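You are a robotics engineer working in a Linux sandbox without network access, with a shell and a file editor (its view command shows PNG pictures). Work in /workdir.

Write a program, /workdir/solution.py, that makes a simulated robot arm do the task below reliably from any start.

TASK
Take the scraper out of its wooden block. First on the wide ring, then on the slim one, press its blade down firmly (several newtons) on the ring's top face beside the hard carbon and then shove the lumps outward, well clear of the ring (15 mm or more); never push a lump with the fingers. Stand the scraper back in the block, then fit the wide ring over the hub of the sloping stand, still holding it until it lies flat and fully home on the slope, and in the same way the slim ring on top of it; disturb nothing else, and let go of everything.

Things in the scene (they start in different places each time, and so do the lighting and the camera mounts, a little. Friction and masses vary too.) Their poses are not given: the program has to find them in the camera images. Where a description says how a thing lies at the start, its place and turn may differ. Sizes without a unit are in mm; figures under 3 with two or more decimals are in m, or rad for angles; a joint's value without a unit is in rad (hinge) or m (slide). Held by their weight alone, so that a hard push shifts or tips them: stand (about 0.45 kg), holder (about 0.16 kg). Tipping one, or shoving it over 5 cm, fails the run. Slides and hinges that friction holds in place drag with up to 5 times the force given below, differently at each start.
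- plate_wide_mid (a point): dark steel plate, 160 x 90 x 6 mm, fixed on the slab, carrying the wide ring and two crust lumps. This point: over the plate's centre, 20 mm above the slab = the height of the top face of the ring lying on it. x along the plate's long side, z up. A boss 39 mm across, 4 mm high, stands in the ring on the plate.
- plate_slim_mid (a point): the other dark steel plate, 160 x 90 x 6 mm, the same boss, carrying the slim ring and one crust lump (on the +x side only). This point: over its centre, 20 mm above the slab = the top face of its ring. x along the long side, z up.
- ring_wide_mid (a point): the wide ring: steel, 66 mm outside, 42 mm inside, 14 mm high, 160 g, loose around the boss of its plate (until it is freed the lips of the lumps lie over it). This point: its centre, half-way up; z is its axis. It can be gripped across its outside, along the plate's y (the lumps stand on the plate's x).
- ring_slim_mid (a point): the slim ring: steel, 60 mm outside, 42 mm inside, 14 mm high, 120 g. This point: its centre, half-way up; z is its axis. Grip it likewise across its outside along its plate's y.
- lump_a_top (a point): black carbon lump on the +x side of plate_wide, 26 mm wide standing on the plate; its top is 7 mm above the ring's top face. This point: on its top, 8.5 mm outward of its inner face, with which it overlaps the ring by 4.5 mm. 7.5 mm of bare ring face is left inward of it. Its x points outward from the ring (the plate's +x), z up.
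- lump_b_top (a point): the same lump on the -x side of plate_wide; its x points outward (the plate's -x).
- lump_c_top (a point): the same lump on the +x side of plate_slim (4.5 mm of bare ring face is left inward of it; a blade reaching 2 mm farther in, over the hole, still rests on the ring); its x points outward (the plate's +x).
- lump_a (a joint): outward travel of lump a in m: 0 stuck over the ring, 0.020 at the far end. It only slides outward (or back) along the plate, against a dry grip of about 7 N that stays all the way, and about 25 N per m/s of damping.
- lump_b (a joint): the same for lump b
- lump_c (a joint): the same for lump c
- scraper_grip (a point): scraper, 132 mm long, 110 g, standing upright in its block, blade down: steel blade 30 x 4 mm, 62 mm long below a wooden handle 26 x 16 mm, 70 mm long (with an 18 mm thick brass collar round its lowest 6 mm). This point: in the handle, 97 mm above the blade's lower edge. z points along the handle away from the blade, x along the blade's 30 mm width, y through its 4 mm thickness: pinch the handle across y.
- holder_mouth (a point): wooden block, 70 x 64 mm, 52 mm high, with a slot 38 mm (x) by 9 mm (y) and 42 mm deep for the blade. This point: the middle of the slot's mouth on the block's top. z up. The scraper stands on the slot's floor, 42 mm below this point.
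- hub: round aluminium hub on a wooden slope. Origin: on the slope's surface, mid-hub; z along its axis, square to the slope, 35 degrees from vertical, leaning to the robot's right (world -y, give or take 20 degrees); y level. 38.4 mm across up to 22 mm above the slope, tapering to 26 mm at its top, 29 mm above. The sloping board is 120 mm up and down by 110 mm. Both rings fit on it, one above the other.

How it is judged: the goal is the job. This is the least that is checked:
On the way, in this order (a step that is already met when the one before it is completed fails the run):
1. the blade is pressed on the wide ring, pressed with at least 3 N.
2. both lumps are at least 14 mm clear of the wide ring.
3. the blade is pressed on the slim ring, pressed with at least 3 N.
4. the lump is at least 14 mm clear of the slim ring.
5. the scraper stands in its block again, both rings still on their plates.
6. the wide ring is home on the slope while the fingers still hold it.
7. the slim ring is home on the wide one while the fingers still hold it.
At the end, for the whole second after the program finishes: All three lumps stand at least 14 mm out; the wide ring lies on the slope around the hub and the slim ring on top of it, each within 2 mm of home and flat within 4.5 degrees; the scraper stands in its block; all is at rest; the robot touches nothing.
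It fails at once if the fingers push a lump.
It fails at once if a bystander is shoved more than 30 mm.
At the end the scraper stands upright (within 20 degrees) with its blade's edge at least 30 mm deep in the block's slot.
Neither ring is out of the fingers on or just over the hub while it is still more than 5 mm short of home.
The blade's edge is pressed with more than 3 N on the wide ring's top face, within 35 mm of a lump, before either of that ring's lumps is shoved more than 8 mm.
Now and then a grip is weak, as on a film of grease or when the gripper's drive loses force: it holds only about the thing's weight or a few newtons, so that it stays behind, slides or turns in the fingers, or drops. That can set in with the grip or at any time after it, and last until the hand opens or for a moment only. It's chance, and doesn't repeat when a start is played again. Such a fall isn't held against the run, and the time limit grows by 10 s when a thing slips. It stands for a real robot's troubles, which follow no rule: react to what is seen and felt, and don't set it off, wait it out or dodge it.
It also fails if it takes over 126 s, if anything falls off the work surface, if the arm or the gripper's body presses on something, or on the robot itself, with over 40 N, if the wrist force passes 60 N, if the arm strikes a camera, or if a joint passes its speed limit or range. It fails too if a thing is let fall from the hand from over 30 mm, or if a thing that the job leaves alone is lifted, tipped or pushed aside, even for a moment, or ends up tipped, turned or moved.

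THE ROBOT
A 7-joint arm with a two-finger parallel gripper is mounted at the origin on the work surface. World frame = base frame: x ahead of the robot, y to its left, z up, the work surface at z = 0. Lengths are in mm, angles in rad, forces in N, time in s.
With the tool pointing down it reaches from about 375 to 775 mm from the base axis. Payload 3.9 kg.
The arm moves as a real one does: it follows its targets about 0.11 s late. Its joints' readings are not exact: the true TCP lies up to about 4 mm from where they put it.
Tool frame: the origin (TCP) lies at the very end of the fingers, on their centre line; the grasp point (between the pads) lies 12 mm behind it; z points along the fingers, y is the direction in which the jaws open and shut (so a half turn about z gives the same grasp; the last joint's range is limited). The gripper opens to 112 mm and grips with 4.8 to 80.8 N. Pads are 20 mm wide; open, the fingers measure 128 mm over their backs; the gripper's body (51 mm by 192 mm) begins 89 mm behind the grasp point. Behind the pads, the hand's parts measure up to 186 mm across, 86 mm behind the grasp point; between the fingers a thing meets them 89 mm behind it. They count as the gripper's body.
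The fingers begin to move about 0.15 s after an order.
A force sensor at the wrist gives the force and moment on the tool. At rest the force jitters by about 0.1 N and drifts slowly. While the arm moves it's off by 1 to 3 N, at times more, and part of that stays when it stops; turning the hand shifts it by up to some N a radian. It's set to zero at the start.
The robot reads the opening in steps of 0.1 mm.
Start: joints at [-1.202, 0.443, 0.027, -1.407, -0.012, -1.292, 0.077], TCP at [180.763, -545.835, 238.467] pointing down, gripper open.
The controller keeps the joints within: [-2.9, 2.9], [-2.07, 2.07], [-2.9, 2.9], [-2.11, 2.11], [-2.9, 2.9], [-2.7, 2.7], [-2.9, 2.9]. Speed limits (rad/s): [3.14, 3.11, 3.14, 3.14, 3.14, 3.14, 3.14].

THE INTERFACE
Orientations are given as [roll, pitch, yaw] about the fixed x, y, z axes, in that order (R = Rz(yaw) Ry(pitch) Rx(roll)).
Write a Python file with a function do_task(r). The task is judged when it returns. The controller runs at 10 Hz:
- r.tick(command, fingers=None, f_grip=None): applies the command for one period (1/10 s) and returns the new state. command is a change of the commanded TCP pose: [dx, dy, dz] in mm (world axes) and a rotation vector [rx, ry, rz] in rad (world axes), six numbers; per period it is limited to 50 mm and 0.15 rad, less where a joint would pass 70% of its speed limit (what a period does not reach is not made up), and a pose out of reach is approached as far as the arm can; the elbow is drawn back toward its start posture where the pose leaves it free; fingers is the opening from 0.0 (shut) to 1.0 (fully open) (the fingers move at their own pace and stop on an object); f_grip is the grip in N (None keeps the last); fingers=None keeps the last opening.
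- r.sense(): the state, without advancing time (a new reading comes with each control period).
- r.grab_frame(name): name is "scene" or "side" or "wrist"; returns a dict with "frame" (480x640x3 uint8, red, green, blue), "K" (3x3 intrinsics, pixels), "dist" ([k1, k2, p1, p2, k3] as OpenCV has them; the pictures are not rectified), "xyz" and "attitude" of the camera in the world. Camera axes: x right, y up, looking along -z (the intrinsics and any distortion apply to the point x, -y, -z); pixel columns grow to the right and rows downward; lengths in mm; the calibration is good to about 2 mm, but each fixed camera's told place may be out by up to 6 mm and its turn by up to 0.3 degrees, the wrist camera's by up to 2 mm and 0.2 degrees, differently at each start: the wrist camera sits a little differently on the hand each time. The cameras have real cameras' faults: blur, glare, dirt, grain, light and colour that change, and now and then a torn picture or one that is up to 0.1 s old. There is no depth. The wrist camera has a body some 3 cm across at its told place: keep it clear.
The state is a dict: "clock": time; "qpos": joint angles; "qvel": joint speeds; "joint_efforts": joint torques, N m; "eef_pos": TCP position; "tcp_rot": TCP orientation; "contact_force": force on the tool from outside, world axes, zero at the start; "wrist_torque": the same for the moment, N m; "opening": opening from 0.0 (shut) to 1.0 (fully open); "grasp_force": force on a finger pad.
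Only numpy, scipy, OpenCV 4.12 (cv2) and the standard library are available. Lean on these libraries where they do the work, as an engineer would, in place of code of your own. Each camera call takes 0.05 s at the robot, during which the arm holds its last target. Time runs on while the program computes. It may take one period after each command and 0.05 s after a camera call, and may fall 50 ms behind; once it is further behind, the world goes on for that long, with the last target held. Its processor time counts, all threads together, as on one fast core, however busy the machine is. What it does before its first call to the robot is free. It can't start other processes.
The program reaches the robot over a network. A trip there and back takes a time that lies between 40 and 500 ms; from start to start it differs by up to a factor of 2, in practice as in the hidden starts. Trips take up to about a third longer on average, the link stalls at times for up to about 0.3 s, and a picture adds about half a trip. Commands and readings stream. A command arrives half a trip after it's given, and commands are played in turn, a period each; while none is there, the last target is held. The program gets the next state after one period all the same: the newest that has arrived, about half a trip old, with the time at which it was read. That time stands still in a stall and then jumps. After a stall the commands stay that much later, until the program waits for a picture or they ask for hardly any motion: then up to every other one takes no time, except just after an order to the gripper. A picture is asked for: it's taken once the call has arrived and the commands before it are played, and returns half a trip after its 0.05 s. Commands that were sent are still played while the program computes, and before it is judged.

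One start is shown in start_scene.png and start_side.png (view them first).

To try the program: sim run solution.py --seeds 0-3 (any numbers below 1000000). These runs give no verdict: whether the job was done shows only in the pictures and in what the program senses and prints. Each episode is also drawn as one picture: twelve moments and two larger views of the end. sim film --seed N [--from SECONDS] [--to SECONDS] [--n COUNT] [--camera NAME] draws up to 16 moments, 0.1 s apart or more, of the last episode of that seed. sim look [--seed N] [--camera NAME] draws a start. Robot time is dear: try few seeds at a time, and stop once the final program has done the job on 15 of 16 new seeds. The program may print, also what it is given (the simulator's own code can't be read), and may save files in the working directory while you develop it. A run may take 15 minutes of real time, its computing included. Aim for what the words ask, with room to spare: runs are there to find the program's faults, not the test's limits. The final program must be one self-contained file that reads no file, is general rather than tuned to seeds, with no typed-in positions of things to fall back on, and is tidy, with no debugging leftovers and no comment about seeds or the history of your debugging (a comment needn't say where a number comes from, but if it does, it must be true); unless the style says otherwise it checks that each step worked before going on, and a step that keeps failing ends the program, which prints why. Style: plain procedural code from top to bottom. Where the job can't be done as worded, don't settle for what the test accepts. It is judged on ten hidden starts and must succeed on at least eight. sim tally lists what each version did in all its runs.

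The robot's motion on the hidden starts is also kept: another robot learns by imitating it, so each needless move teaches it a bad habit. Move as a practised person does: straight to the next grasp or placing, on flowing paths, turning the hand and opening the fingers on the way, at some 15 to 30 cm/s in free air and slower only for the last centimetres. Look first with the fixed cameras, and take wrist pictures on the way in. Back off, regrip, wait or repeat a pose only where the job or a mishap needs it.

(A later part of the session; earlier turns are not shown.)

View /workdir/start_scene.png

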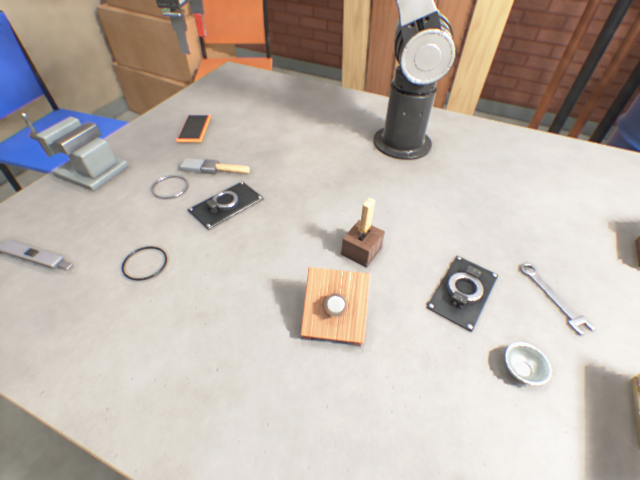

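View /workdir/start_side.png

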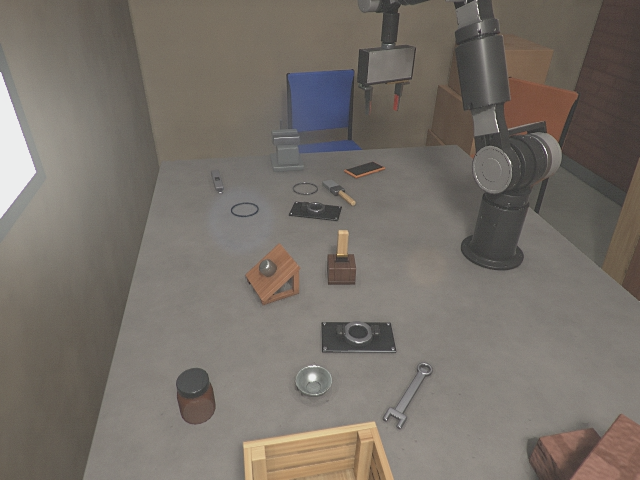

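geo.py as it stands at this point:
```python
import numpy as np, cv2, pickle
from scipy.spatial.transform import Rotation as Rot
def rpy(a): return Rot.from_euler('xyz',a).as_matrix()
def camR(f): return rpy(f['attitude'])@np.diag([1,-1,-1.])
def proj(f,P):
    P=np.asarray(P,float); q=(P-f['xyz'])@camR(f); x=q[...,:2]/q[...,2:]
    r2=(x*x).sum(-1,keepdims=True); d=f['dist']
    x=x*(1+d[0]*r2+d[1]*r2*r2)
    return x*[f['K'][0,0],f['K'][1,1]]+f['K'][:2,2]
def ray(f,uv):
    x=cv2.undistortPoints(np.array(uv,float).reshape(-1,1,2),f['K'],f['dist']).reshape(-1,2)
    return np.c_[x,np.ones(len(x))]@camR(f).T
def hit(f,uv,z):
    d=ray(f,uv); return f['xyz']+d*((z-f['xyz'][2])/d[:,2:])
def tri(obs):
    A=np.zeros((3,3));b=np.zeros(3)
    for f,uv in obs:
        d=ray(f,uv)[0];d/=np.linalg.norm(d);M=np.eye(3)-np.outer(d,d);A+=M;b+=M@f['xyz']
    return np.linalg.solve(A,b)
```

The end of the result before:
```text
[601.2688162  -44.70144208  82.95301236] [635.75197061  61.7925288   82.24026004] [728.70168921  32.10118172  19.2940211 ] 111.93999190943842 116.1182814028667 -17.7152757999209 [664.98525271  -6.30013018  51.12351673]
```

```bash
cd /workdir; cat > probe1.py <<'E'
import numpy as np, pickle, time, os
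from scipy.spatial.transform import Rotation as Rot
def down(yaw,tilt=0): return Rot.from_euler('z',yaw,degrees=True)*Rot.from_euler('y',tilt,degrees=True)*Rot.from_euler('x',np.pi)
def do_task(r):
    s=r.sense(); p=s['eef_pos'].copy(); R=Rot.from_euler('xyz',s['tcp_rot'])
    log=[];pics=[]
    def go(p1,R1,fing=None,pic=True):
        nonlocal p,R
        p0,R0=p,R; p1=np.array(p1,float); rv=(R1*R0.inv()).as_rotvec()
        n=int(max(np.linalg.norm(p1-p0)/18,np.linalg.norm(rv)/0.07,6))+2
        for i in range(1,n+7):
            t=min(i/n,1);u=t**3*(10-15*t+6*t*t)
            pn=p0+u*(p1-p0);Rn=Rot.from_rotvec(rv*u)*R0
            s=r.tick(np.r_[pn-p,(Rn*R.inv()).as_rotvec()],fing);p,R=pn,Rn
            log.append((p,R.as_rotvec(),s))
        if pic:
            f=r.grab_frame('wrist');s=r.sense();pics.append((f,s))
            print(len(pics)-1,np.round(p1),np.round(s['eef_pos']-p1,1),np.round((Rot.from_euler('xyz',s['tcp_rot'])*R1.inv()).as_rotvec(),3),np.round(s['qpos'],2),np.round(s['contact_force'],1))
    go([476,-158,200],down(25),0.9)
    go([476,-158,80],down(25),0.9)
    go([476,-158,200],down(25),0.9,False)
    go([445,-37,200],down(10),0.5)
    go([445,-37,160],down(10),0.5)
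    go([464,256,160],down(6),0.15)
    go([464,256,60],down(6),0.9)
    go([464,256,200],down(6),0.9,False)
    go([665,-6,180],down(-18),0.6)
    n=down(-18,20).apply([0,0,-1])
    go(np.array([665,-6,52])+n*100,down(-18,20),0.6)
    n=down(-18,35).apply([0,0,-1])
    go(np.array([665,-6,52])+n*70,down(-18,35),0.6)
    pickle.dump((log,pics),open('data/p1.pkl','wb'))
E
sim run probe1.py --seeds 0;python3 -c "
from geo import *
log,pics=pickle.load(open('data/p1.pkl','rb'))
ims=[f['frame'][...,::-1] for f,s in pics]
cv2.imwrite('m.png',np.vstack([np.hstack(ims[i:i+3]) for i in (0,3,6)]))
for f,s in pics:
  R=rpy(s['tcp_rot']);print(R.T@(f['xyz']-s['eef_pos']),Rot.from_matrix(R.T@camR(f)).as_euler('xyz',degrees=True))
"
```

View /workdir/m.png

```text
seed 0: ran (26.12 s)
  peaks (forces smoothed over 0.04 s; joint_speed as a share of its limit): {'wrist_N': 1.8, 'joint_speed': 0.7}
  printed:
    0 [ 476. -158.  200.] [ 0.2 -0.4  0.6] [ 0.    -0.002  0.   ] [-0.42  0.29  0.22 -1.73 -0.07 -1.13 -0.61] [-9.5 -7.3 -0.1]
    1 [ 476. -158.   80.] [-0.8 -0.2  0.3] [0.001 0.    0.   ] [-0.32  0.46  0.1  -1.85 -0.06 -0.83 -0.63] [-9.4 -7.2 -0. ]
    2 [445. -37. 200.] [-0.5 -0.3  0.8] [ 0.    -0.002 -0.001] [ 0.    0.22  0.   -1.83  0.   -1.09 -0.17] [-9.1 -5.4 -0. ]
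    3 [445. -37. 160.] [-1.2 -0.4 -0.2] [0.    0.001 0.   ] [ 0.03  0.27 -0.04 -1.89  0.01 -0.98 -0.18] [-9.2 -5.1 -0. ]
    4 [464. 256. 160.] [ 0.1 -0.4  0.6] [-0.    -0.002  0.   ] [ 0.54  0.41  0.05 -1.67 -0.02 -1.06  0.49] [-9.1 -4.7  0.1]
    5 [464. 256.  60.] [-0.4 -0.7  0.5] [-0.    -0.001 -0.   ] [ 0.57  0.55  0.01 -1.77 -0.01 -0.83  0.48] [-8.9 -4.5 -0. ]
    6 [665.  -6. 180.] [-0.2 -0.3 -1.4] [-0.     0.002  0.   ] [ 0.05  0.68 -0.   -1.17  0.   -1.29  0.36] [-6.8 -1.9 -0.2]
    7 [698. -17. 146.] [ 0.7 -0.4  2. ] [-0.    -0.004 -0.   ] [-0.07  1.1   0.25 -0.45 -0.1  -1.93  0.37] [-6.9 -1.6  2.9]
    8 [703. -18. 109.] [-13.8   4.4  -0.4] [-0.046 -0.105  0.041] [-0.23  1.31  1.57 -0.29 -1.3  -2.29  0.44] [-6.8 -2.   3.5]
seed 0 drawn, picture: /workdir/pics/film_2_0.png
1 run
[  76.7899303    18.95494184 -192.02121045] [-1.43435635e+01  6.27489017e-02  9.00247744e+01]
[  75.93591161   18.19168338 -191.17988041] [-1.44972133e+01 -4.04798474e-02  9.00088321e+01]
[  76.49119325   19.06515508 -193.76136328] [-1.41975600e+01  6.80919621e-02  9.00957419e+01]
[  76.87591683   18.83981263 -192.08348611] [-1.43675162e+01  3.24318476e-02  9.00241361e+01]
[  76.82773678   18.85136465 -192.0419337 ] [-1.43644318e+01  6.13649114e-02  9.00123655e+01]
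[  76.89754775   18.71740681 -192.60658329] [-1.43244182e+01 -2.20570759e-04  9.00195173e+01]
[  77.27736661   18.52853682 -192.67401705] [-1.42807153e+01  6.90533669e-04  9.00175545e+01]
[  76.52300631   18.71178325 -192.04131672] [-1.43910046e+01  5.44141461e-02  9.00131444e+01]
[  76.88671585   19.72433595 -192.06042595] [-1.43900324e+01 -2.22205416e-02  9.00590277e+01]
```

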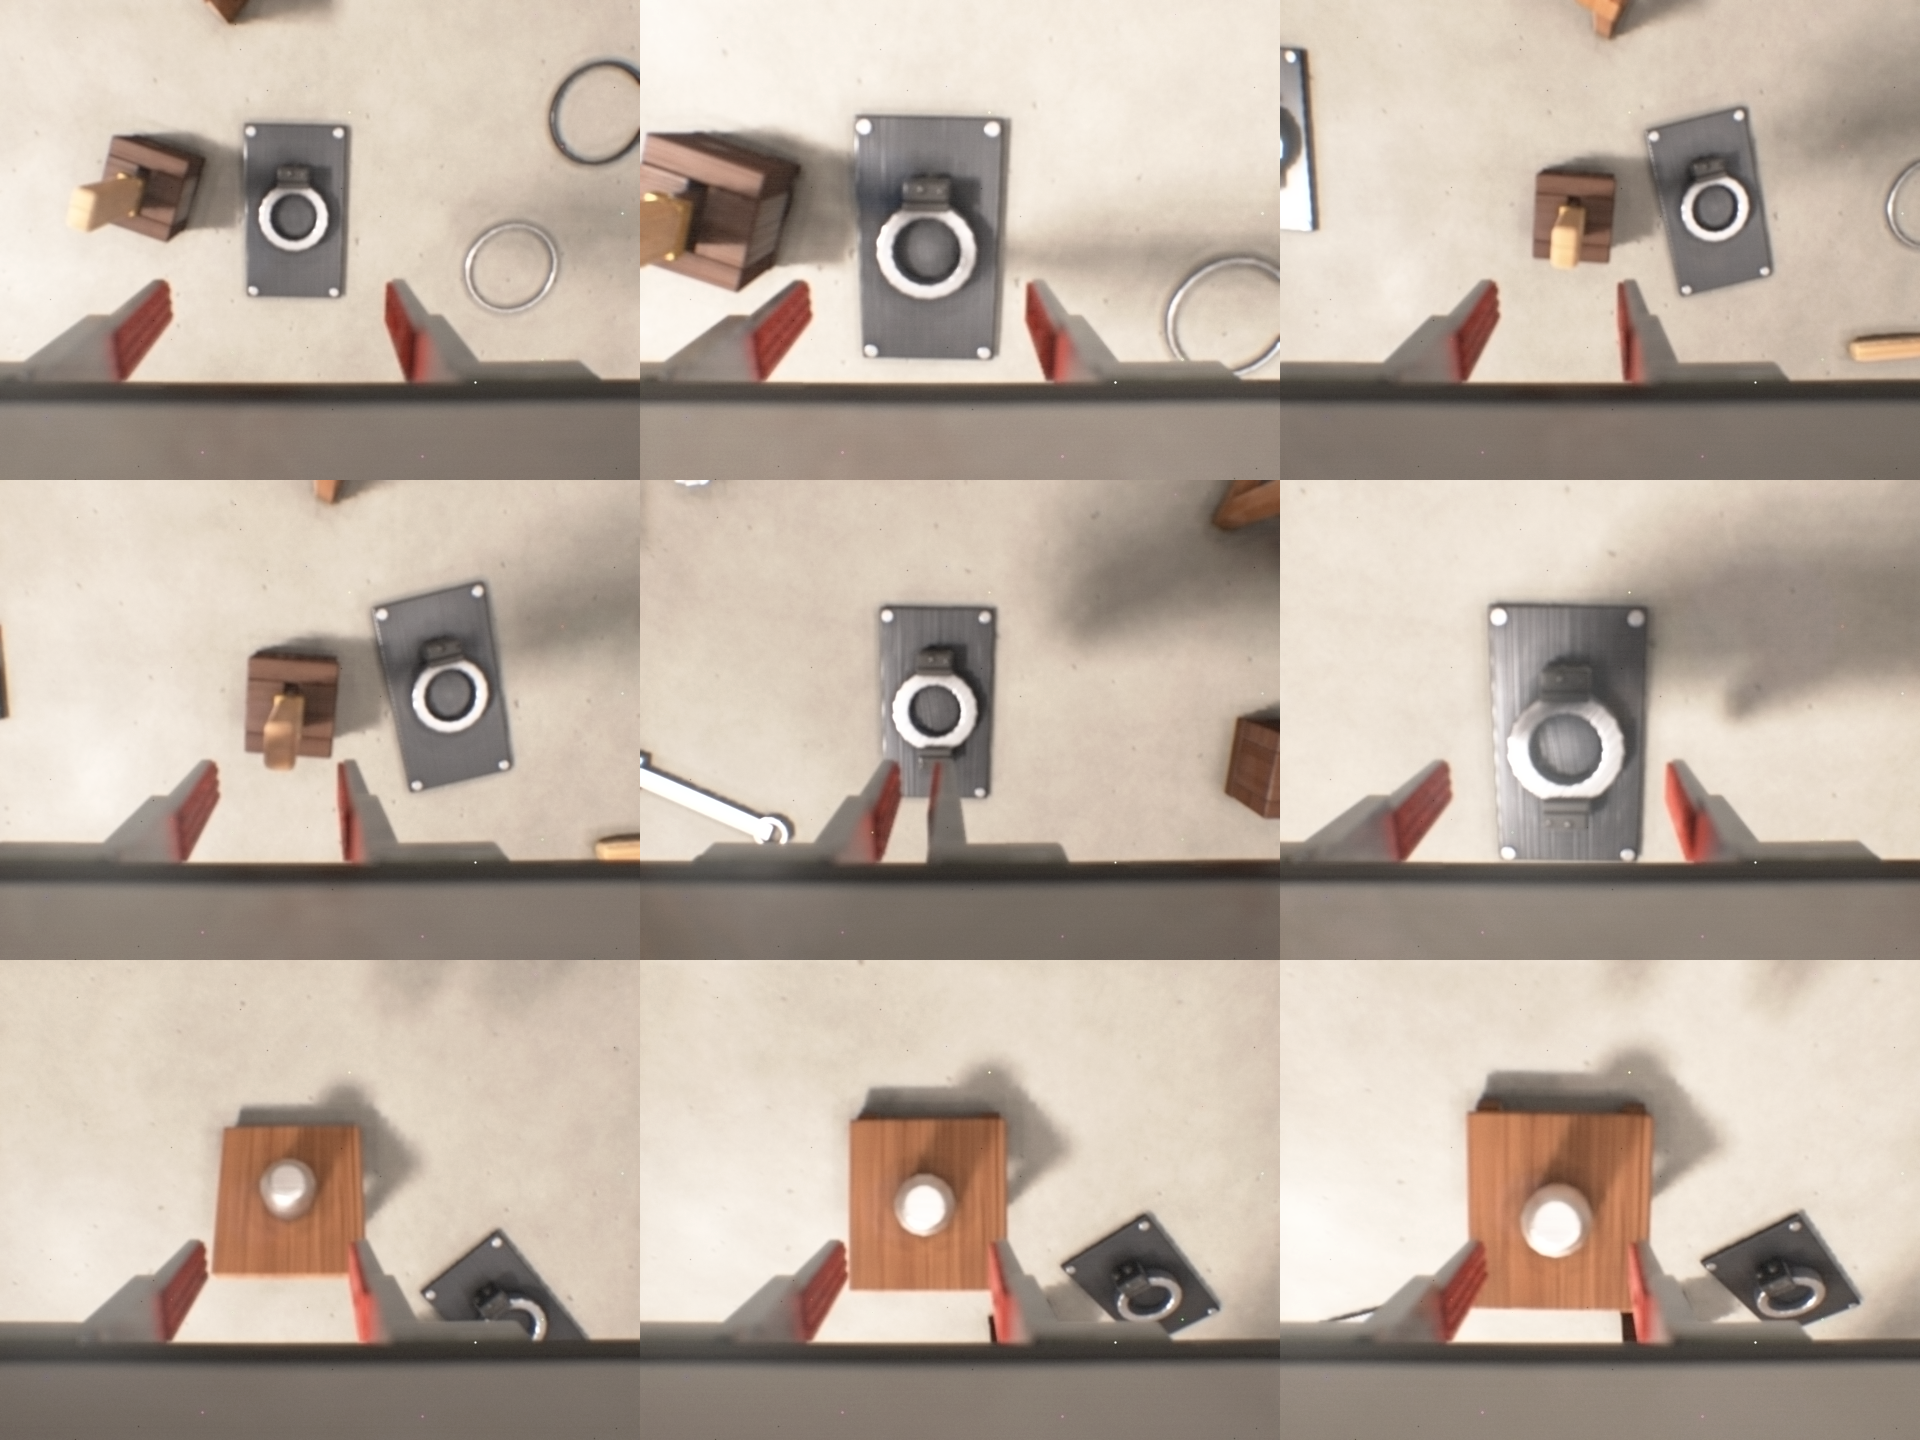

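```bash
cd /workdir; cat > kin.py <<'E'
from geo import *
from scipy.optimize import least_squares
log,pics=pickle.load(open('data/p1.pkl','rb'))
Q=np.array([s['qpos'] for _,_,s in log]);P=np.array([s['eef_pos'] for _,_,s in log]);Rs=Rot.from_euler('xyz',[s['tcp_rot'] for _,_,s in log])
def fk(Q,x,sg):
    R=Rot.identity(len(Q));p=np.zeros((len(Q),3))
    offs={1:x[0:3],3:x[3:6],5:x[6:9],2:[0,0,0],4:[x[12],x[13],0],6:[x[14],x[15],0]}
    for j in range(7):
        if j in offs:p=p+R.apply(offs[j])
        R=R*Rot.from_euler('zy'[j%2],sg[j]*Q[:,j])
    return p+R.apply(x[9:12]),R
import itertools
for sg in itertools.product([1,-1],repeat=4):
    s=[1,1,sg[0],-1,sg[1],-1,sg[2]]
    _,R=fk(Q,np.zeros(16),s); d=(R.inv()*Rs); print(s,d.mean().as_rotvec().round(3),(d*d.mean().inv()).magnitude().max().round(4))
s=[1,1,1,-1,1,-1,1]
o=least_squares(lambda x:np.r_[(fk(Q,x,s)[0]-P).ravel(),1e-3*x],np.zeros(16));print(o.x.round(2),np.abs(o.fun[:-16]).max())
import sys
for i,(p,rv,s) in enumerate(log[:110]):print(i,round(s['clock'],2),p.round(1),(s['eef_pos']-p).round(1),s['contact_force'].round(1),s['wrist_torque'].round(2))
E
python3 kin.py; python3 -c "
from geo import *
log,pics=pickle.load(open('data/p1.pkl','rb'))
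c=lambda i,x,y:cv2.resize(pics[i][0]['frame'][y:y+280,x:x+220,::-1],None,fx=3,fy=3,interpolation=cv2.INTER_CUBIC)
cv2.imwrite('m.png',np.vstack([np.hstack([c(1,180,100),c(5,180,110),c(3,180,110)]),np.hstack([c(8,170,110),c(4,180,110),c(1,0,100)])]))"
```

View /workdir/m.png

```text
[1, 1, 1, -1, 1, -1, 1] [0.    0.    3.142] 0.0
[1, 1, 1, -1, 1, -1, 1] [0.    0.    3.142] 0.0
[1, 1, 1, -1, 1, -1, -1] [-0.    -0.    -3.051] 1.4206
[1, 1, 1, -1, 1, -1, -1] [-0.    -0.    -3.051] 1.4206
[1, 1, 1, -1, -1, -1, 1] [ 2.000e-03  9.200e-02 -3.136e+00] 2.5452
[1, 1, 1, -1, -1, -1, 1] [ 2.000e-03  9.200e-02 -3.136e+00] 2.5452
[1, 1, 1, -1, -1, -1, -1] [-0.     0.093 -3.069] 3.0967
[1, 1, 1, -1, -1, -1, -1] [-0.     0.093 -3.069] 3.0967
[1, 1, -1, -1, 1, -1, 1] [-0.014  0.092  3.   ] 3.0126
[1, 1, -1, -1, 1, -1, 1] [-0.014  0.092  3.   ] 3.0126
[1, 1, -1, -1, 1, -1, -1] [-0.027  0.137  3.083] 2.4508
[1, 1, -1, -1, 1, -1, -1] [-0.027  0.137  3.083] 2.4508
[1, 1, -1, -1, -1, -1, 1] [0.007 0.019 2.984] 0.6634
[1, 1, -1, -1, -1, -1, 1] [0.007 0.019 2.984] 0.6634
[1, 1, -1, -1, -1, -1, -1] [0.    0.026 3.129] 1.8426
[1, 1, -1, -1, -1, -1, -1] [0.    0.026 3.129] 1.8426
[ -0.    76.4  276.63   0.   -34.35 465.62  -0.   -23.15 386.9    0.
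   0.   351.41  -0.   -34.35  -0.   -23.15] 0.00018992206696566427
0 0.0 [ 180.8 -545.3  237.8] [-0.1 -0.2  0. ] [0. 0. 0.] [-0.   -0.   -0.01]
1 0.04 [ 181.6 -544.3  237.7] [-0.8 -1.2  0.1] [ 0.1 -0.1  0. ] [0.   0.   0.02]
2 0.14 [ 183.5 -541.8  237.5] [-2.8 -3.7  0.4] [0.1 0.1 0. ] [ 0.01 -0.   -0.01]
3 0.23 [ 186.9 -537.3  237. ] [-6.2 -8.2  0.8] [-0.  0. -0.] [0.   0.01 0.  ]
4 0.35 [ 192.2 -530.4  236.4] [-11.5 -15.1   1.5] [0.  0.1 0. ] [0.01 0.01 0.  ]
5 0.46 [ 199.4 -520.9  235.4] [-18.7 -24.6   2.8] [-0.  -0.1 -0.2] [-0. -0.  0.]
6 0.53 [ 208.7 -508.8  234.3] [-27.5 -36.1   4.9] [-0.5 -0.1 -0.3] [-0.02  0.02 -0.01]
7 0.65 [ 219.9 -494.1  232.8] [-35.7 -46.4   5.6] [-0.9  0.3  0.1] [-0.03  0.06 -0.01]
8 0.74 [ 233.  -476.9  231.1] [-43.8 -57.3   6.4] [-1.8 -0.6 -0.2] [-0.02  0.04 -0.01]
9 0.83 [ 247.8 -457.4  229.2] [-52.2 -68.7   7.4] [-2.  -0.6  0.2] [-0.01  0.05 -0.01]
10 0.96 [ 264.1 -436.1  227.2] [-57.4 -75.8   8.1] [-2.4 -0.9 -0.3] [-0.02  0.08 -0.01]
11 1.03 [ 281.6 -413.1  224.9] [-66.8 -88.3   9.4] [-1.6  0.5  0.7] [-0.03  0.07  0.  ]
12 1.16 [ 299.9 -389.   222.6] [-69.6 -92.    9.8] [-2.2  0.  -0.1] [-0.03  0.11  0.  ]
13 1.23 [ 318.8 -364.2  220.1] [ -77.8 -102.9   10.9] [-3.   0.2 -0.2] [-0.03  0.13  0.01]
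14 1.35 [ 337.9 -339.2  217.7] [ -78.7 -104.    11.1] [-4.5  0.7 -1.6] [-0.03  0.16  0.03]
15 1.44 [ 356.8 -314.4  215.3] [ -81.9 -108.3   11.6] [-4.4 -1.8 -0.3] [-0.02  0.17  0.03]
16 1.53 [ 375.1 -290.3  212.9] [ -83.8 -110.8   12. ] [-5.9  0.  -0.6] [-0.04  0.19  0.02]
17 1.65 [ 392.6 -267.4  210.7] [ -79.6 -105.2   11.5] [-5.7 -0.4  1.1] [-0.04  0.21  0.02]
18 1.73 [ 408.9 -246.   208.6] [ -81.6 -107.8   11.8] [-5.8 -0.6 -0.5] [-0.05  0.22  0.04]
19 1.83 [ 423.7 -226.6  206.7] [ -75.9 -100.3   11.2] [-7.1 -1.7 -0.1] [-0.08  0.26  0.04]
20 1.93 [ 436.8 -209.4  205. ] [-71.9 -95.   10.7] [-6.3 -2.2  0. ] [-0.08  0.25  0.05]
21 2.05 [ 448.1 -194.7  203.6] [-60.9 -80.3   9.3] [-6.6 -3.1 -0.2] [-0.12  0.28  0.06]
22 2.15 [ 457.3 -182.5  202.4] [-53.4 -70.5   9.6] [-9.2 -3.2 -0.9] [-0.12  0.29  0.07]
23 2.25 [ 464.5 -173.1  201.5] [-45.6 -59.8  10.4] [-8.2 -4.6  1.1] [-0.14  0.29  0.09]
24 2.36 [ 469.8 -166.2  200.8] [-38.2 -46.5   8.5] [-9.9 -4.7 -0.8] [-0.14  0.36  0.09]
25 2.45 [ 473.2 -161.7  200.4] [-31.7 -36.5   7.1] [-9.3 -4.8 -0.5] [-0.17  0.31  0.09]
26 2.55 [ 475.1 -159.1  200.1] [-23.2 -26.4   6. ] [-9.5 -5.9  0. ] [-0.18  0.32  0.09]
27 2.66 [ 475.9 -158.2  200. ] [-14.3 -16.8   4.2] [-9.3 -6.7 -0.2] [-0.22  0.33  0.09]
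28 2.75 [ 476. -158.  200.] [-8.  -9.3  2.6] [-9.  -6.2 -1. ] [-0.25  0.32  0.1 ]
29 2.85 [ 476. -158.  200.] [-2.7 -2.7  1.4] [-9.  -7.1  0.2] [-0.19  0.3   0.11]
30 2.95 [ 476. -158.  200.] [-0.5 -0.8  0.9] [-9.1 -7.   0. ] [-0.23  0.32  0.11]
31 3.05 [ 476. -158.  200.] [ 0.2 -1.2  0.8] [-9.4 -7.4  0. ] [-0.24  0.32  0.09]
32 3.15 [ 476. -158.  200.] [ 0.4 -1.5  0.8] [-9.3 -7.4 -0.4] [-0.24  0.35  0.09]
33 3.26 [ 476. -158.  200.] [ 0.4 -1.1  0.8] [-9.4 -7.3 -0.1] [-0.25  0.33  0.09]
34 3.33 [ 476. -158.  200.] [ 0.4 -1.   0.7] [-9.4 -7.5 -0.1] [-0.26  0.33  0.1 ]
35 3.98 [ 476.  -158.   198.1] [ 0.1 -0.3  2.5] [-9.6 -7.3 -0.1] [-0.26  0.35  0.11]
36 4.08 [ 476.  -158.   187.6] [ 0.1 -0.3 13. ] [-9.7 -7.4 -0.1] [-0.25  0.34  0.1 ]
37 4.17 [ 476. -158.  167.] [ 0.1 -0.3 33.6] [-9.7 -7.3 -0.1] [-0.24  0.33  0.1 ]
38 4.29 [ 476. -158.  140.] [ 0.  -0.2 60.5] [-9.6 -7.2  0. ] [-0.23  0.32  0.11]
39 4.37 [ 476. -158.  113.] [-0.6 -0.3 86.3] [-11.2  -7.   -0.1] [-0.24  0.46  0.11]
40 4.47 [ 476.  -158.    92.4] [ 2.6 -1.4 99.1] [-8.9 -6.8  0.9] [-0.27  0.3   0.11]
41 4.58 [ 476.  -158.    81.9] [ 2.6 -0.7 88.9] [-9.3 -7.6  0.6] [-0.26  0.33  0.1 ]
42 4.69 [ 476. -158.   80.] [ 2.6  0.6 62.6] [-10.2  -8.2   0.4] [-0.22  0.33  0.11]
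43 4.78 [ 476. -158.   80.] [ 2.1  0.8 38.2] [-10.  -8.  -1.] [-0.27  0.34  0.11]
44 4.89 [ 476. -158.   80.] [ 0.9  1.  16.1] [-9.6 -7.5 -0.8] [-0.24  0.35  0.1 ]
45 4.99 [ 476. -158.   80.] [1.  0.8 5.1] [-8.8 -7.4 -0.9] [-0.25  0.32  0.1 ]
46 5.08 [ 476. -158.   80.] [0.6 0.3 1.4] [-9.6 -7.4 -0.7] [-0.25  0.34  0.1 ]
47 5.18 [ 476. -158.   80.] [ 0.6 -0.6  1.2] [-9.6 -7.7 -0.1] [-0.25  0.33  0.12]
48 5.25 [ 476. -158.   80.] [ 0.3 -1.2  1.3] [-9.7 -7.9  0.1] [-0.24  0.34  0.09]
49 5.88 [ 476.  -158.    81.9] [-0.6 -0.3 -1.6] [-9.5 -7.4  0.1] [-0.27  0.34  0.1 ]
50 6.01 [ 476.  -158.    92.4] [ -0.3  -0.3 -11.9] [-9.6 -7.2 -0.1] [-0.26  0.33  0.09]
51 6.1 [ 476. -158.  113.] [ -0.2  -0.3 -32.5] [-9.5 -7.2 -0. ] [-0.25  0.33  0.1 ]
52 6.18 [ 476. -158.  140.] [ -0.   -0.3 -59.4] [-9.6 -7.3 -0.1] [-0.25  0.35  0.09]
53 6.3 [ 476. -158.  167.] [  1.   -0.4 -85. ] [-9.4 -7.8 -1. ] [-0.27  0.27  0.1 ]
54 6.39 [ 476.  -158.   187.6] [ -0.7  -0.1 -99.2] [-9.9 -7.4 -1.9] [-0.26  0.36  0.11]
55 6.5 [ 476.  -158.   198.1] [ -0.3  -0.3 -91.3] [-10.6  -7.7  -1.3] [-0.27  0.31  0.11]
56 6.58 [ 476. -158.  200.] [ -0.2  -0.2 -74.4] [-10.6  -8.1  -1. ] [-0.24  0.33  0.12]
57 6.7 [ 476. -158.  200.] [  0.7  -0.5 -43.2] [-7.9 -7.5  1.4] [-0.26  0.31  0.11]
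58 6.79 [ 476. -158.  200.] [  1.4  -0.7 -22. ] [-9.8 -7.8  0.9] [-0.26  0.33  0.12]
59 6.9 [ 476. -158.  200.] [ 1.6 -0.8 -6.8] [-9.9 -7.3  2.1] [-0.25  0.33  0.09]
60 7.0 [ 476. -158.  200.] [ 0.9 -0.6 -2. ] [-9.7 -7.2  0.4] [-0.25  0.34  0.11]
61 7.08 [ 476. -158.  200.] [ 0.2 -0.4 -1.3] [-9.6 -7.3 -0.1] [-0.25  0.35  0.11]
62 7.19 [ 476. -158.  200.] [-0.  -0.3 -0.9] [-9.6 -7.2  0. ] [-0.27  0.33  0.1 ]
63 7.31 [ 475.5 -156.1  200. ] [ 0.5 -2.3 -0.4] [-9.5 -7.2 -0.2] [-0.26  0.34  0.1 ]
64 7.38 [ 472.8 -145.5  200. ] [  3.2 -12.9  -0.1] [-9.4 -7.3 -0.2] [-0.26  0.32  0.11]
65 7.5 [ 467.5 -124.7  200. ] [  8.6 -33.7   0.3] [-9.5 -7.4 -0.2] [-0.24  0.33  0.1 ]
66 7.61 [460.5 -97.5 200. ] [ 15.5 -60.7   0.5] [-9.5 -7.4 -0.3] [-0.26  0.33  0.1 ]
67 7.68 [453.5 -70.3 200. ] [ 22.6 -87.    1. ] [-10.3  -8.   -0.6] [-0.31  0.37  0.1 ]
68 7.8 [448.2 -49.5 200. ] [ 26.4 -99.3   2.5] [-9.1 -7.9  0.3] [-0.37  0.32  0.1 ]
69 7.88 [445.5 -38.9 200. ] [ 25.  -95.5   2.3] [-9.2 -7.2  0.9] [-0.34  0.33  0.1 ]
70 8.01 [445. -37. 200.] [ 17.8 -66.2   2.5] [-10.   -7.3  -0.6] [-0.22  0.33  0.09]
71 8.07 [445. -37. 200.] [ 13.3 -47.9   2.8] [-9.6 -4.5 -0.4] [-0.18  0.34  0.09]
72 8.21 [445. -37. 200.] [  5.7 -16.8   3.3] [-10.9  -3.5   0.5] [-0.08  0.37  0.08]
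73 8.3 [445. -37. 200.] [ 2.6 -4.5  3.4] [-9.1 -4.5  0.1] [-0.07  0.35  0.08]
74 8.4 [445. -37. 200.] [ 1.5 -0.1  3.1] [-9.3 -5.   0.3] [-0.12  0.33  0.09]
75 8.5 [445. -37. 200.] [ 0.8 -0.3  2.6] [-9.1 -5.2 -0.1] [-0.18  0.32  0.08]
76 8.6 [445. -37. 200.] [ 0.6 -0.9  2.4] [-9.1 -5.4 -0.2] [-0.19  0.32  0.09]
77 9.25 [445.  -37.  199.4] [-0.4 -0.4  1.2] [-9.3 -5.3  0.1] [-0.19  0.32  0.08]
78 9.36 [445.  -37.  195.9] [-0.5 -0.4  4.5] [-9.2 -5.2  0. ] [-0.2   0.32  0.08]
79 9.44 [445. -37. 189.] [-0.5 -0.4 11.3] [-9.3 -5.3  0.2] [-0.19  0.33  0.08]
80 9.53 [445. -37. 180.] [-0.4 -0.4 20.3] [-9.1 -5.5 -0.1] [-0.2   0.32  0.08]
81 9.66 [445. -37. 171.] [ 0.1 -0.4 28.7] [-9.2 -5.7  0.4] [-0.19  0.34  0.09]
82 9.75 [445.  -37.  164.1] [ 1.8 -0.4 33.8] [-8.9 -5.7  0.6] [-0.2   0.29  0.08]
83 9.85 [445.  -37.  160.6] [ 1.6 -0.3 31.3] [-9.2 -5.2  0.8] [-0.18  0.31  0.06]
84 9.95 [445. -37. 160.] [ 0.8 -0.3 23.1] [-9.5 -5.  -0.2] [-0.19  0.32  0.07]
85 10.05 [445. -37. 160.] [ 0.3 -0.3 13.8] [-9.3 -4.5 -0.5] [-0.18  0.34  0.08]
86 10.14 [445. -37. 160.] [-0.  -0.3  6.7] [-8.9 -4.7 -1. ] [-0.19  0.32  0.08]
87 10.25 [445. -37. 160.] [-0.2 -0.3  1.8] [-9.7 -5.2 -0.4] [-0.18  0.32  0.08]
88 10.36 [445. -37. 160.] [-0.  -0.4  0.5] [-9.1 -5.5 -0.1] [-0.18  0.31  0.08]
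89 10.45 [445. -37. 160.] [-0.  -0.4  0.6] [-9.2 -5.2 -0.1] [-0.19  0.32  0.1 ]
90 10.55 [445. -37. 160.] [-0.2 -0.4  0.6] [-9.1 -5.3  0.1] [-0.19  0.33  0.09]
91 11.18 [445.  -36.5 160. ] [-1.3 -0.8 -0.2] [-9.1 -5.2  0. ] [-0.18  0.32  0.06]
92 11.28 [445.2 -33.6 160. ] [-1.  -3.8  0. ] [-9.4 -5.2  0.1] [-0.19  0.31  0.06]
93 11.38 [445.7 -26.6 160. ] [ -1.  -10.8   0.3] [-9.4 -5.3 -0. ] [-0.19  0.32  0.08]
94 11.48 [446.5 -14.6 160. ] [ -1.6 -22.7   0.4] [-9.3 -5.2 -0.3] [-0.19  0.32  0.07]
95 11.58 [447.6   2.5 160. ] [ -2.5 -39.3   0.6] [-9.4 -5.4 -0.2] [-0.2   0.32  0.09]
96 11.68 [449.   24.5 160. ] [ -3.7 -58.7   0.7] [-9.3 -6.2  0.3] [-0.22  0.33  0.08]
97 11.77 [450.7  50.4 160. ] [ -5.  -79.1   0.6] [-9.3 -6.4  0.1] [-0.23  0.31  0.09]
98 11.87 [452.5  79.2 160. ] [ -6.3 -97.9   0.6] [-10.1  -6.6  -0. ] [-0.28  0.34  0.08]
99 11.97 [454.5 109.5 160. ] [  -7.5 -111.8    0.5] [-9.4 -6.3 -0.9] [-0.25  0.37  0.09]
100 12.06 [456.5 139.8 160. ] [  -7.7 -122.     0.7] [-9.2 -5.  -0.7] [-0.24  0.34  0.09]
101 12.18 [458.3 168.6 160. ] [  -6.3 -118.9    0.8] [-8.5 -5.6  0.3] [-0.23  0.31  0.07]
102 12.28 [460.  194.5 160. ] [  -6.1 -118.6    0.9] [-9.4 -4.  -0.4] [-0.18  0.34  0.07]
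103 12.34 [461.4 216.5 160. ] [  -6.2 -120.5    0.9] [-8.9 -4.2  0.2] [-0.19  0.32  0.08]
104 12.47 [462.5 233.6 160. ] [ -4.7 -97.2   0.9] [-10.   -4.    0.6] [-0.17  0.3   0.08]
105 12.57 [463.3 245.6 160. ] [ -3.9 -80.9   0.8] [-9.  -3.2 -0.3] [-0.13  0.31  0.07]
106 12.66 [463.8 252.6 160. ] [ -3.1 -67.3   0.7] [-8.9 -4.9  0.2] [-0.13  0.29  0.1 ]
107 12.78 [464.  255.5 160. ] [ -1.8 -44.8   0.7] [-8.9 -4.1 -0.7] [-0.13  0.31  0.09]
108 12.87 [464. 256. 160.] [ -0.8 -28.2   0.6] [-9.3 -4.2 -0. ] [-0.12  0.31  0.08]
109 12.97 [464. 256. 160.] [ -0.2 -14.5   0.5] [-8.4 -4.4  0.8] [-0.11  0.3   0.07]
```

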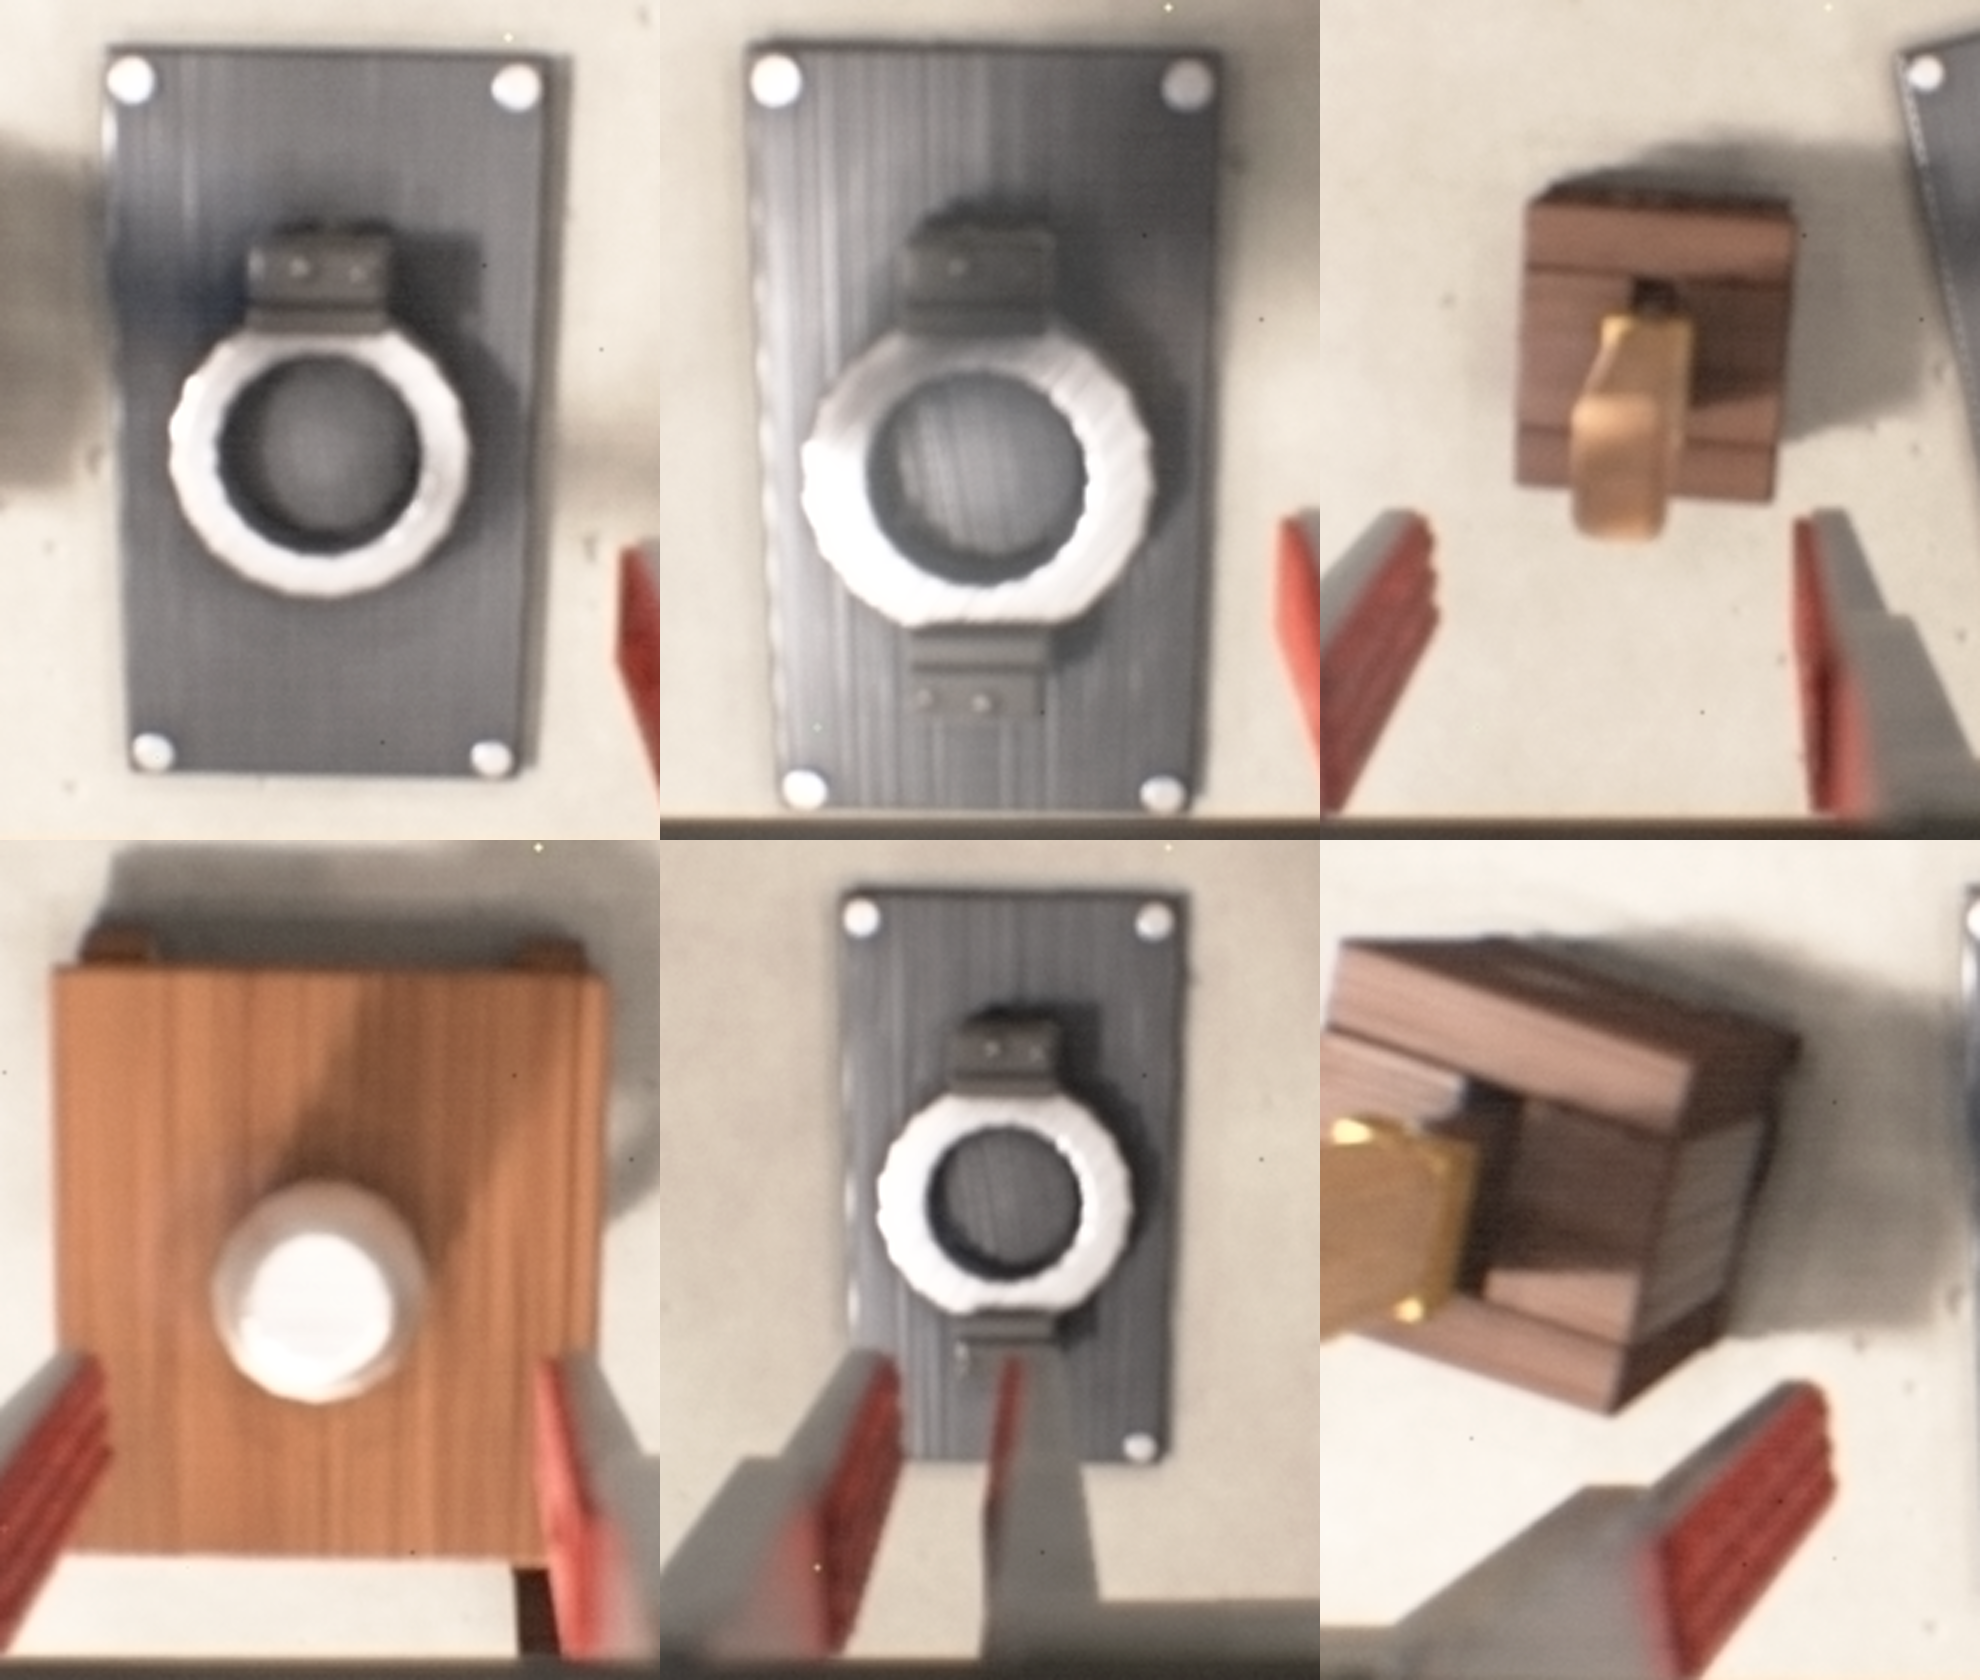

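```bash
cd /workdir; mkdir -p starts; cat > probe2.py <<'E'
import pickle,os,time
def do_task(r):
    out={n:r.grab_frame(n) for n in ("scene","side","wrist")}; out['s']=r.sense()
    pickle.dump(out,open('starts/t%d_%d.pkl'%(time.time_ns(),os.getpid()),'wb'))
    print(round(out['s']['clock'],2))
E
sim run probe2.py --seeds 0-19 | grep -v -e drawn -e peaks -e printed | paste - - ; cat > ren.py <<'E'
from geo import *
import glob,os
L=[cv2.resize(cv2.imread(f'looks/scene_{i}.png',0),(80,60),interpolation=cv2.INTER_AREA) for i in range(40)]
for p in glob.glob('starts/t*.pkl'):
    d=pickle.load(open(p,'rb'));g=cv2.resize(cv2.cvtColor(d['scene']['frame'],cv2.COLOR_RGB2GRAY),(80,60),interpolation=cv2.INTER_AREA)
    i=int(np.argmax([np.corrcoef(g.ravel(),l.ravel())[0,1] for l in L]));os.rename(p,f'starts/s{i}.pkl')
ims=[]
for i in range(20):
    d=pickle.load(open(f'starts/s{i}.pkl','rb'));f=d['wrist'];s=d['s'];R=rpy(s['tcp_rot'])
    print(i,(R.T@(f['xyz']-s['eef_pos'])).round(1),Rot.from_matrix(R.T@camR(f)).as_euler('xyz',degrees=True).round(2),f['K'][0,0],f['dist'][:2],d['scene']['K'][0,0],d['scene']['dist'][:2],d['scene']['xyz'].round())
    ims.append(f['frame'][240:420,40:520,::-1])
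cv2.imwrite('m.png',np.vstack([np.hstack(ims[i:i+4]) for i in range(0,20,4)]))
E
python3 ren.py
```

View /workdir/m.png

```text
seed 0: ran (2.84 s)	    1.38
seed 1: ran (2.82 s)	    1.35
seed 2: ran (2.46 s)	    1.05
seed 3: ran (2.48 s)	    1.05
seed 4: ran (2.64 s)	    1.2
seed 5: ran (2.77 s)	    1.32
seed 6: ran (2.31 s)	    0.91
seed 7: ran (2.63 s)	    1.21
seed 8: ran (2.28 s)	    0.9
seed 9: ran (2.38 s)	    0.97
seed 10: ran (2.96 s)	    1.49
seed 11: ran (2.42 s)	    1.01
seed 12: ran (2.98 s)	    1.52
seed 13: ran (3.02 s)	    1.56
seed 14: ran (2.33 s)	    0.93
seed 15: ran (2.39 s)	    0.98
seed 16: ran (2.42 s)	    1.01
seed 17: ran (2.57 s)	    1.15
seed 18: ran (2.9 s)	    1.43
seed 19: ran (2.95 s)	    1.49
20 run	
0 [  76.7   18.8 -192. ] [-1.438e+01  3.000e-02  9.002e+01] 434.15999999999997 [-0.08095  0.06   ] 367.67999999999995 [0. 0.] [949. 192. 638.]
1 [  76.8   18.8 -191.9] [-1.439e+01  3.000e-02  9.002e+01] 434.15999999999997 [-0.08095  0.06   ] 367.67999999999995 [0. 0.] [952. 171. 599.]
2 [  76.7   18.8 -192. ] [-1.439e+01  3.000e-02  9.002e+01] 434.15999999999997 [-0.08095  0.06   ] 367.67999999999995 [0. 0.] [968. 198. 623.]
3 [  76.7   18.8 -191.9] [-1.439e+01  3.000e-02  9.002e+01] 434.15999999999997 [-0.08095  0.06   ] 367.67999999999995 [0. 0.] [967. 183. 625.]
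4 [  76.7   18.8 -192. ] [-1.438e+01  3.000e-02  9.002e+01] 434.15999999999997 [-0.08095  0.06   ] 367.67999999999995 [0. 0.] [965. 208. 624.]
5 [  76.7   18.8 -191.9] [-1.439e+01  3.000e-02  9.002e+01] 434.15999999999997 [-0.08095  0.06   ] 367.67999999999995 [0. 0.] [955. 180. 623.]
6 [  76.7   18.8 -192. ] [-1.439e+01  3.000e-02  9.002e+01] 434.15999999999997 [-0.08095  0.06   ] 367.67999999999995 [0. 0.] [951. 186. 630.]
7 [  76.7   18.8 -192. ] [-1.438e+01  3.000e-02  9.002e+01] 434.15999999999997 [-0.08095  0.06   ] 367.67999999999995 [0. 0.] [943. 175. 599.]
8 [  76.7   18.8 -192. ] [-1.438e+01  3.000e-02  9.002e+01] 434.15999999999997 [-0.08095  0.06   ] 367.67999999999995 [0. 0.] [982. 191. 598.]
9 [  76.7   18.8 -191.9] [-1.439e+01  3.000e-02  9.002e+01] 434.15999999999997 [-0.08095  0.06   ] 367.67999999999995 [0. 0.] [956. 199. 610.]
10 [  76.7   18.8 -191.9] [-1.439e+01  3.000e-02  9.002e+01] 434.15999999999997 [-0.08095  0.06   ] 367.67999999999995 [0. 0.] [952. 197. 622.]
11 [  76.7   18.8 -192. ] [-1.439e+01  3.000e-02  9.002e+01] 434.15999999999997 [-0.08095  0.06   ] 367.67999999999995 [0. 0.] [944. 209. 623.]
12 [  76.7   18.8 -192. ] [-1.439e+01  3.000e-02  9.002e+01] 434.15999999999997 [-0.08095  0.06   ] 367.67999999999995 [0. 0.] [955. 198. 633.]
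13 [  76.7   18.8 -192. ] [-1.438e+01  3.000e-02  9.002e+01] 434.15999999999997 [-0.08095  0.06   ] 367.67999999999995 [0. 0.] [973. 193. 627.]
14 [  76.7   18.7 -191.9] [-1.439e+01  3.000e-02  9.001e+01] 434.15999999999997 [-0.08095  0.06   ] 367.67999999999995 [0. 0.] [968. 182. 617.]
15 [  76.7   18.8 -191.9] [-1.439e+01  3.000e-02  9.002e+01] 434.15999999999997 [-0.08095  0.06   ] 367.67999999999995 [0. 0.] [951. 167. 609.]
16 [  76.7   18.8 -192. ] [-1.438e+01  3.000e-02  9.002e+01] 434.15999999999997 [-0.08095  0.06   ] 367.67999999999995 [0. 0.] [973. 189. 610.]
17 [  76.7   18.8 -192. ] [-1.439e+01  3.000e-02  9.002e+01] 434.15999999999997 [-0.08095  0.06   ] 367.67999999999995 [0. 0.] [962. 177. 623.]
18 [  76.7   18.8 -191.9] [-1.439e+01  3.000e-02  9.002e+01] 434.15999999999997 [-0.08095  0.06   ] 367.67999999999995 [0. 0.] [961. 196. 603.]
19 [  76.7   18.8 -192. ] [-1.439e+01  3.000e-02  9.002e+01] 434.15999999999997 [-0.08095  0.06   ] 367.67999999999995 [0. 0.] [978. 186. 613.]
```

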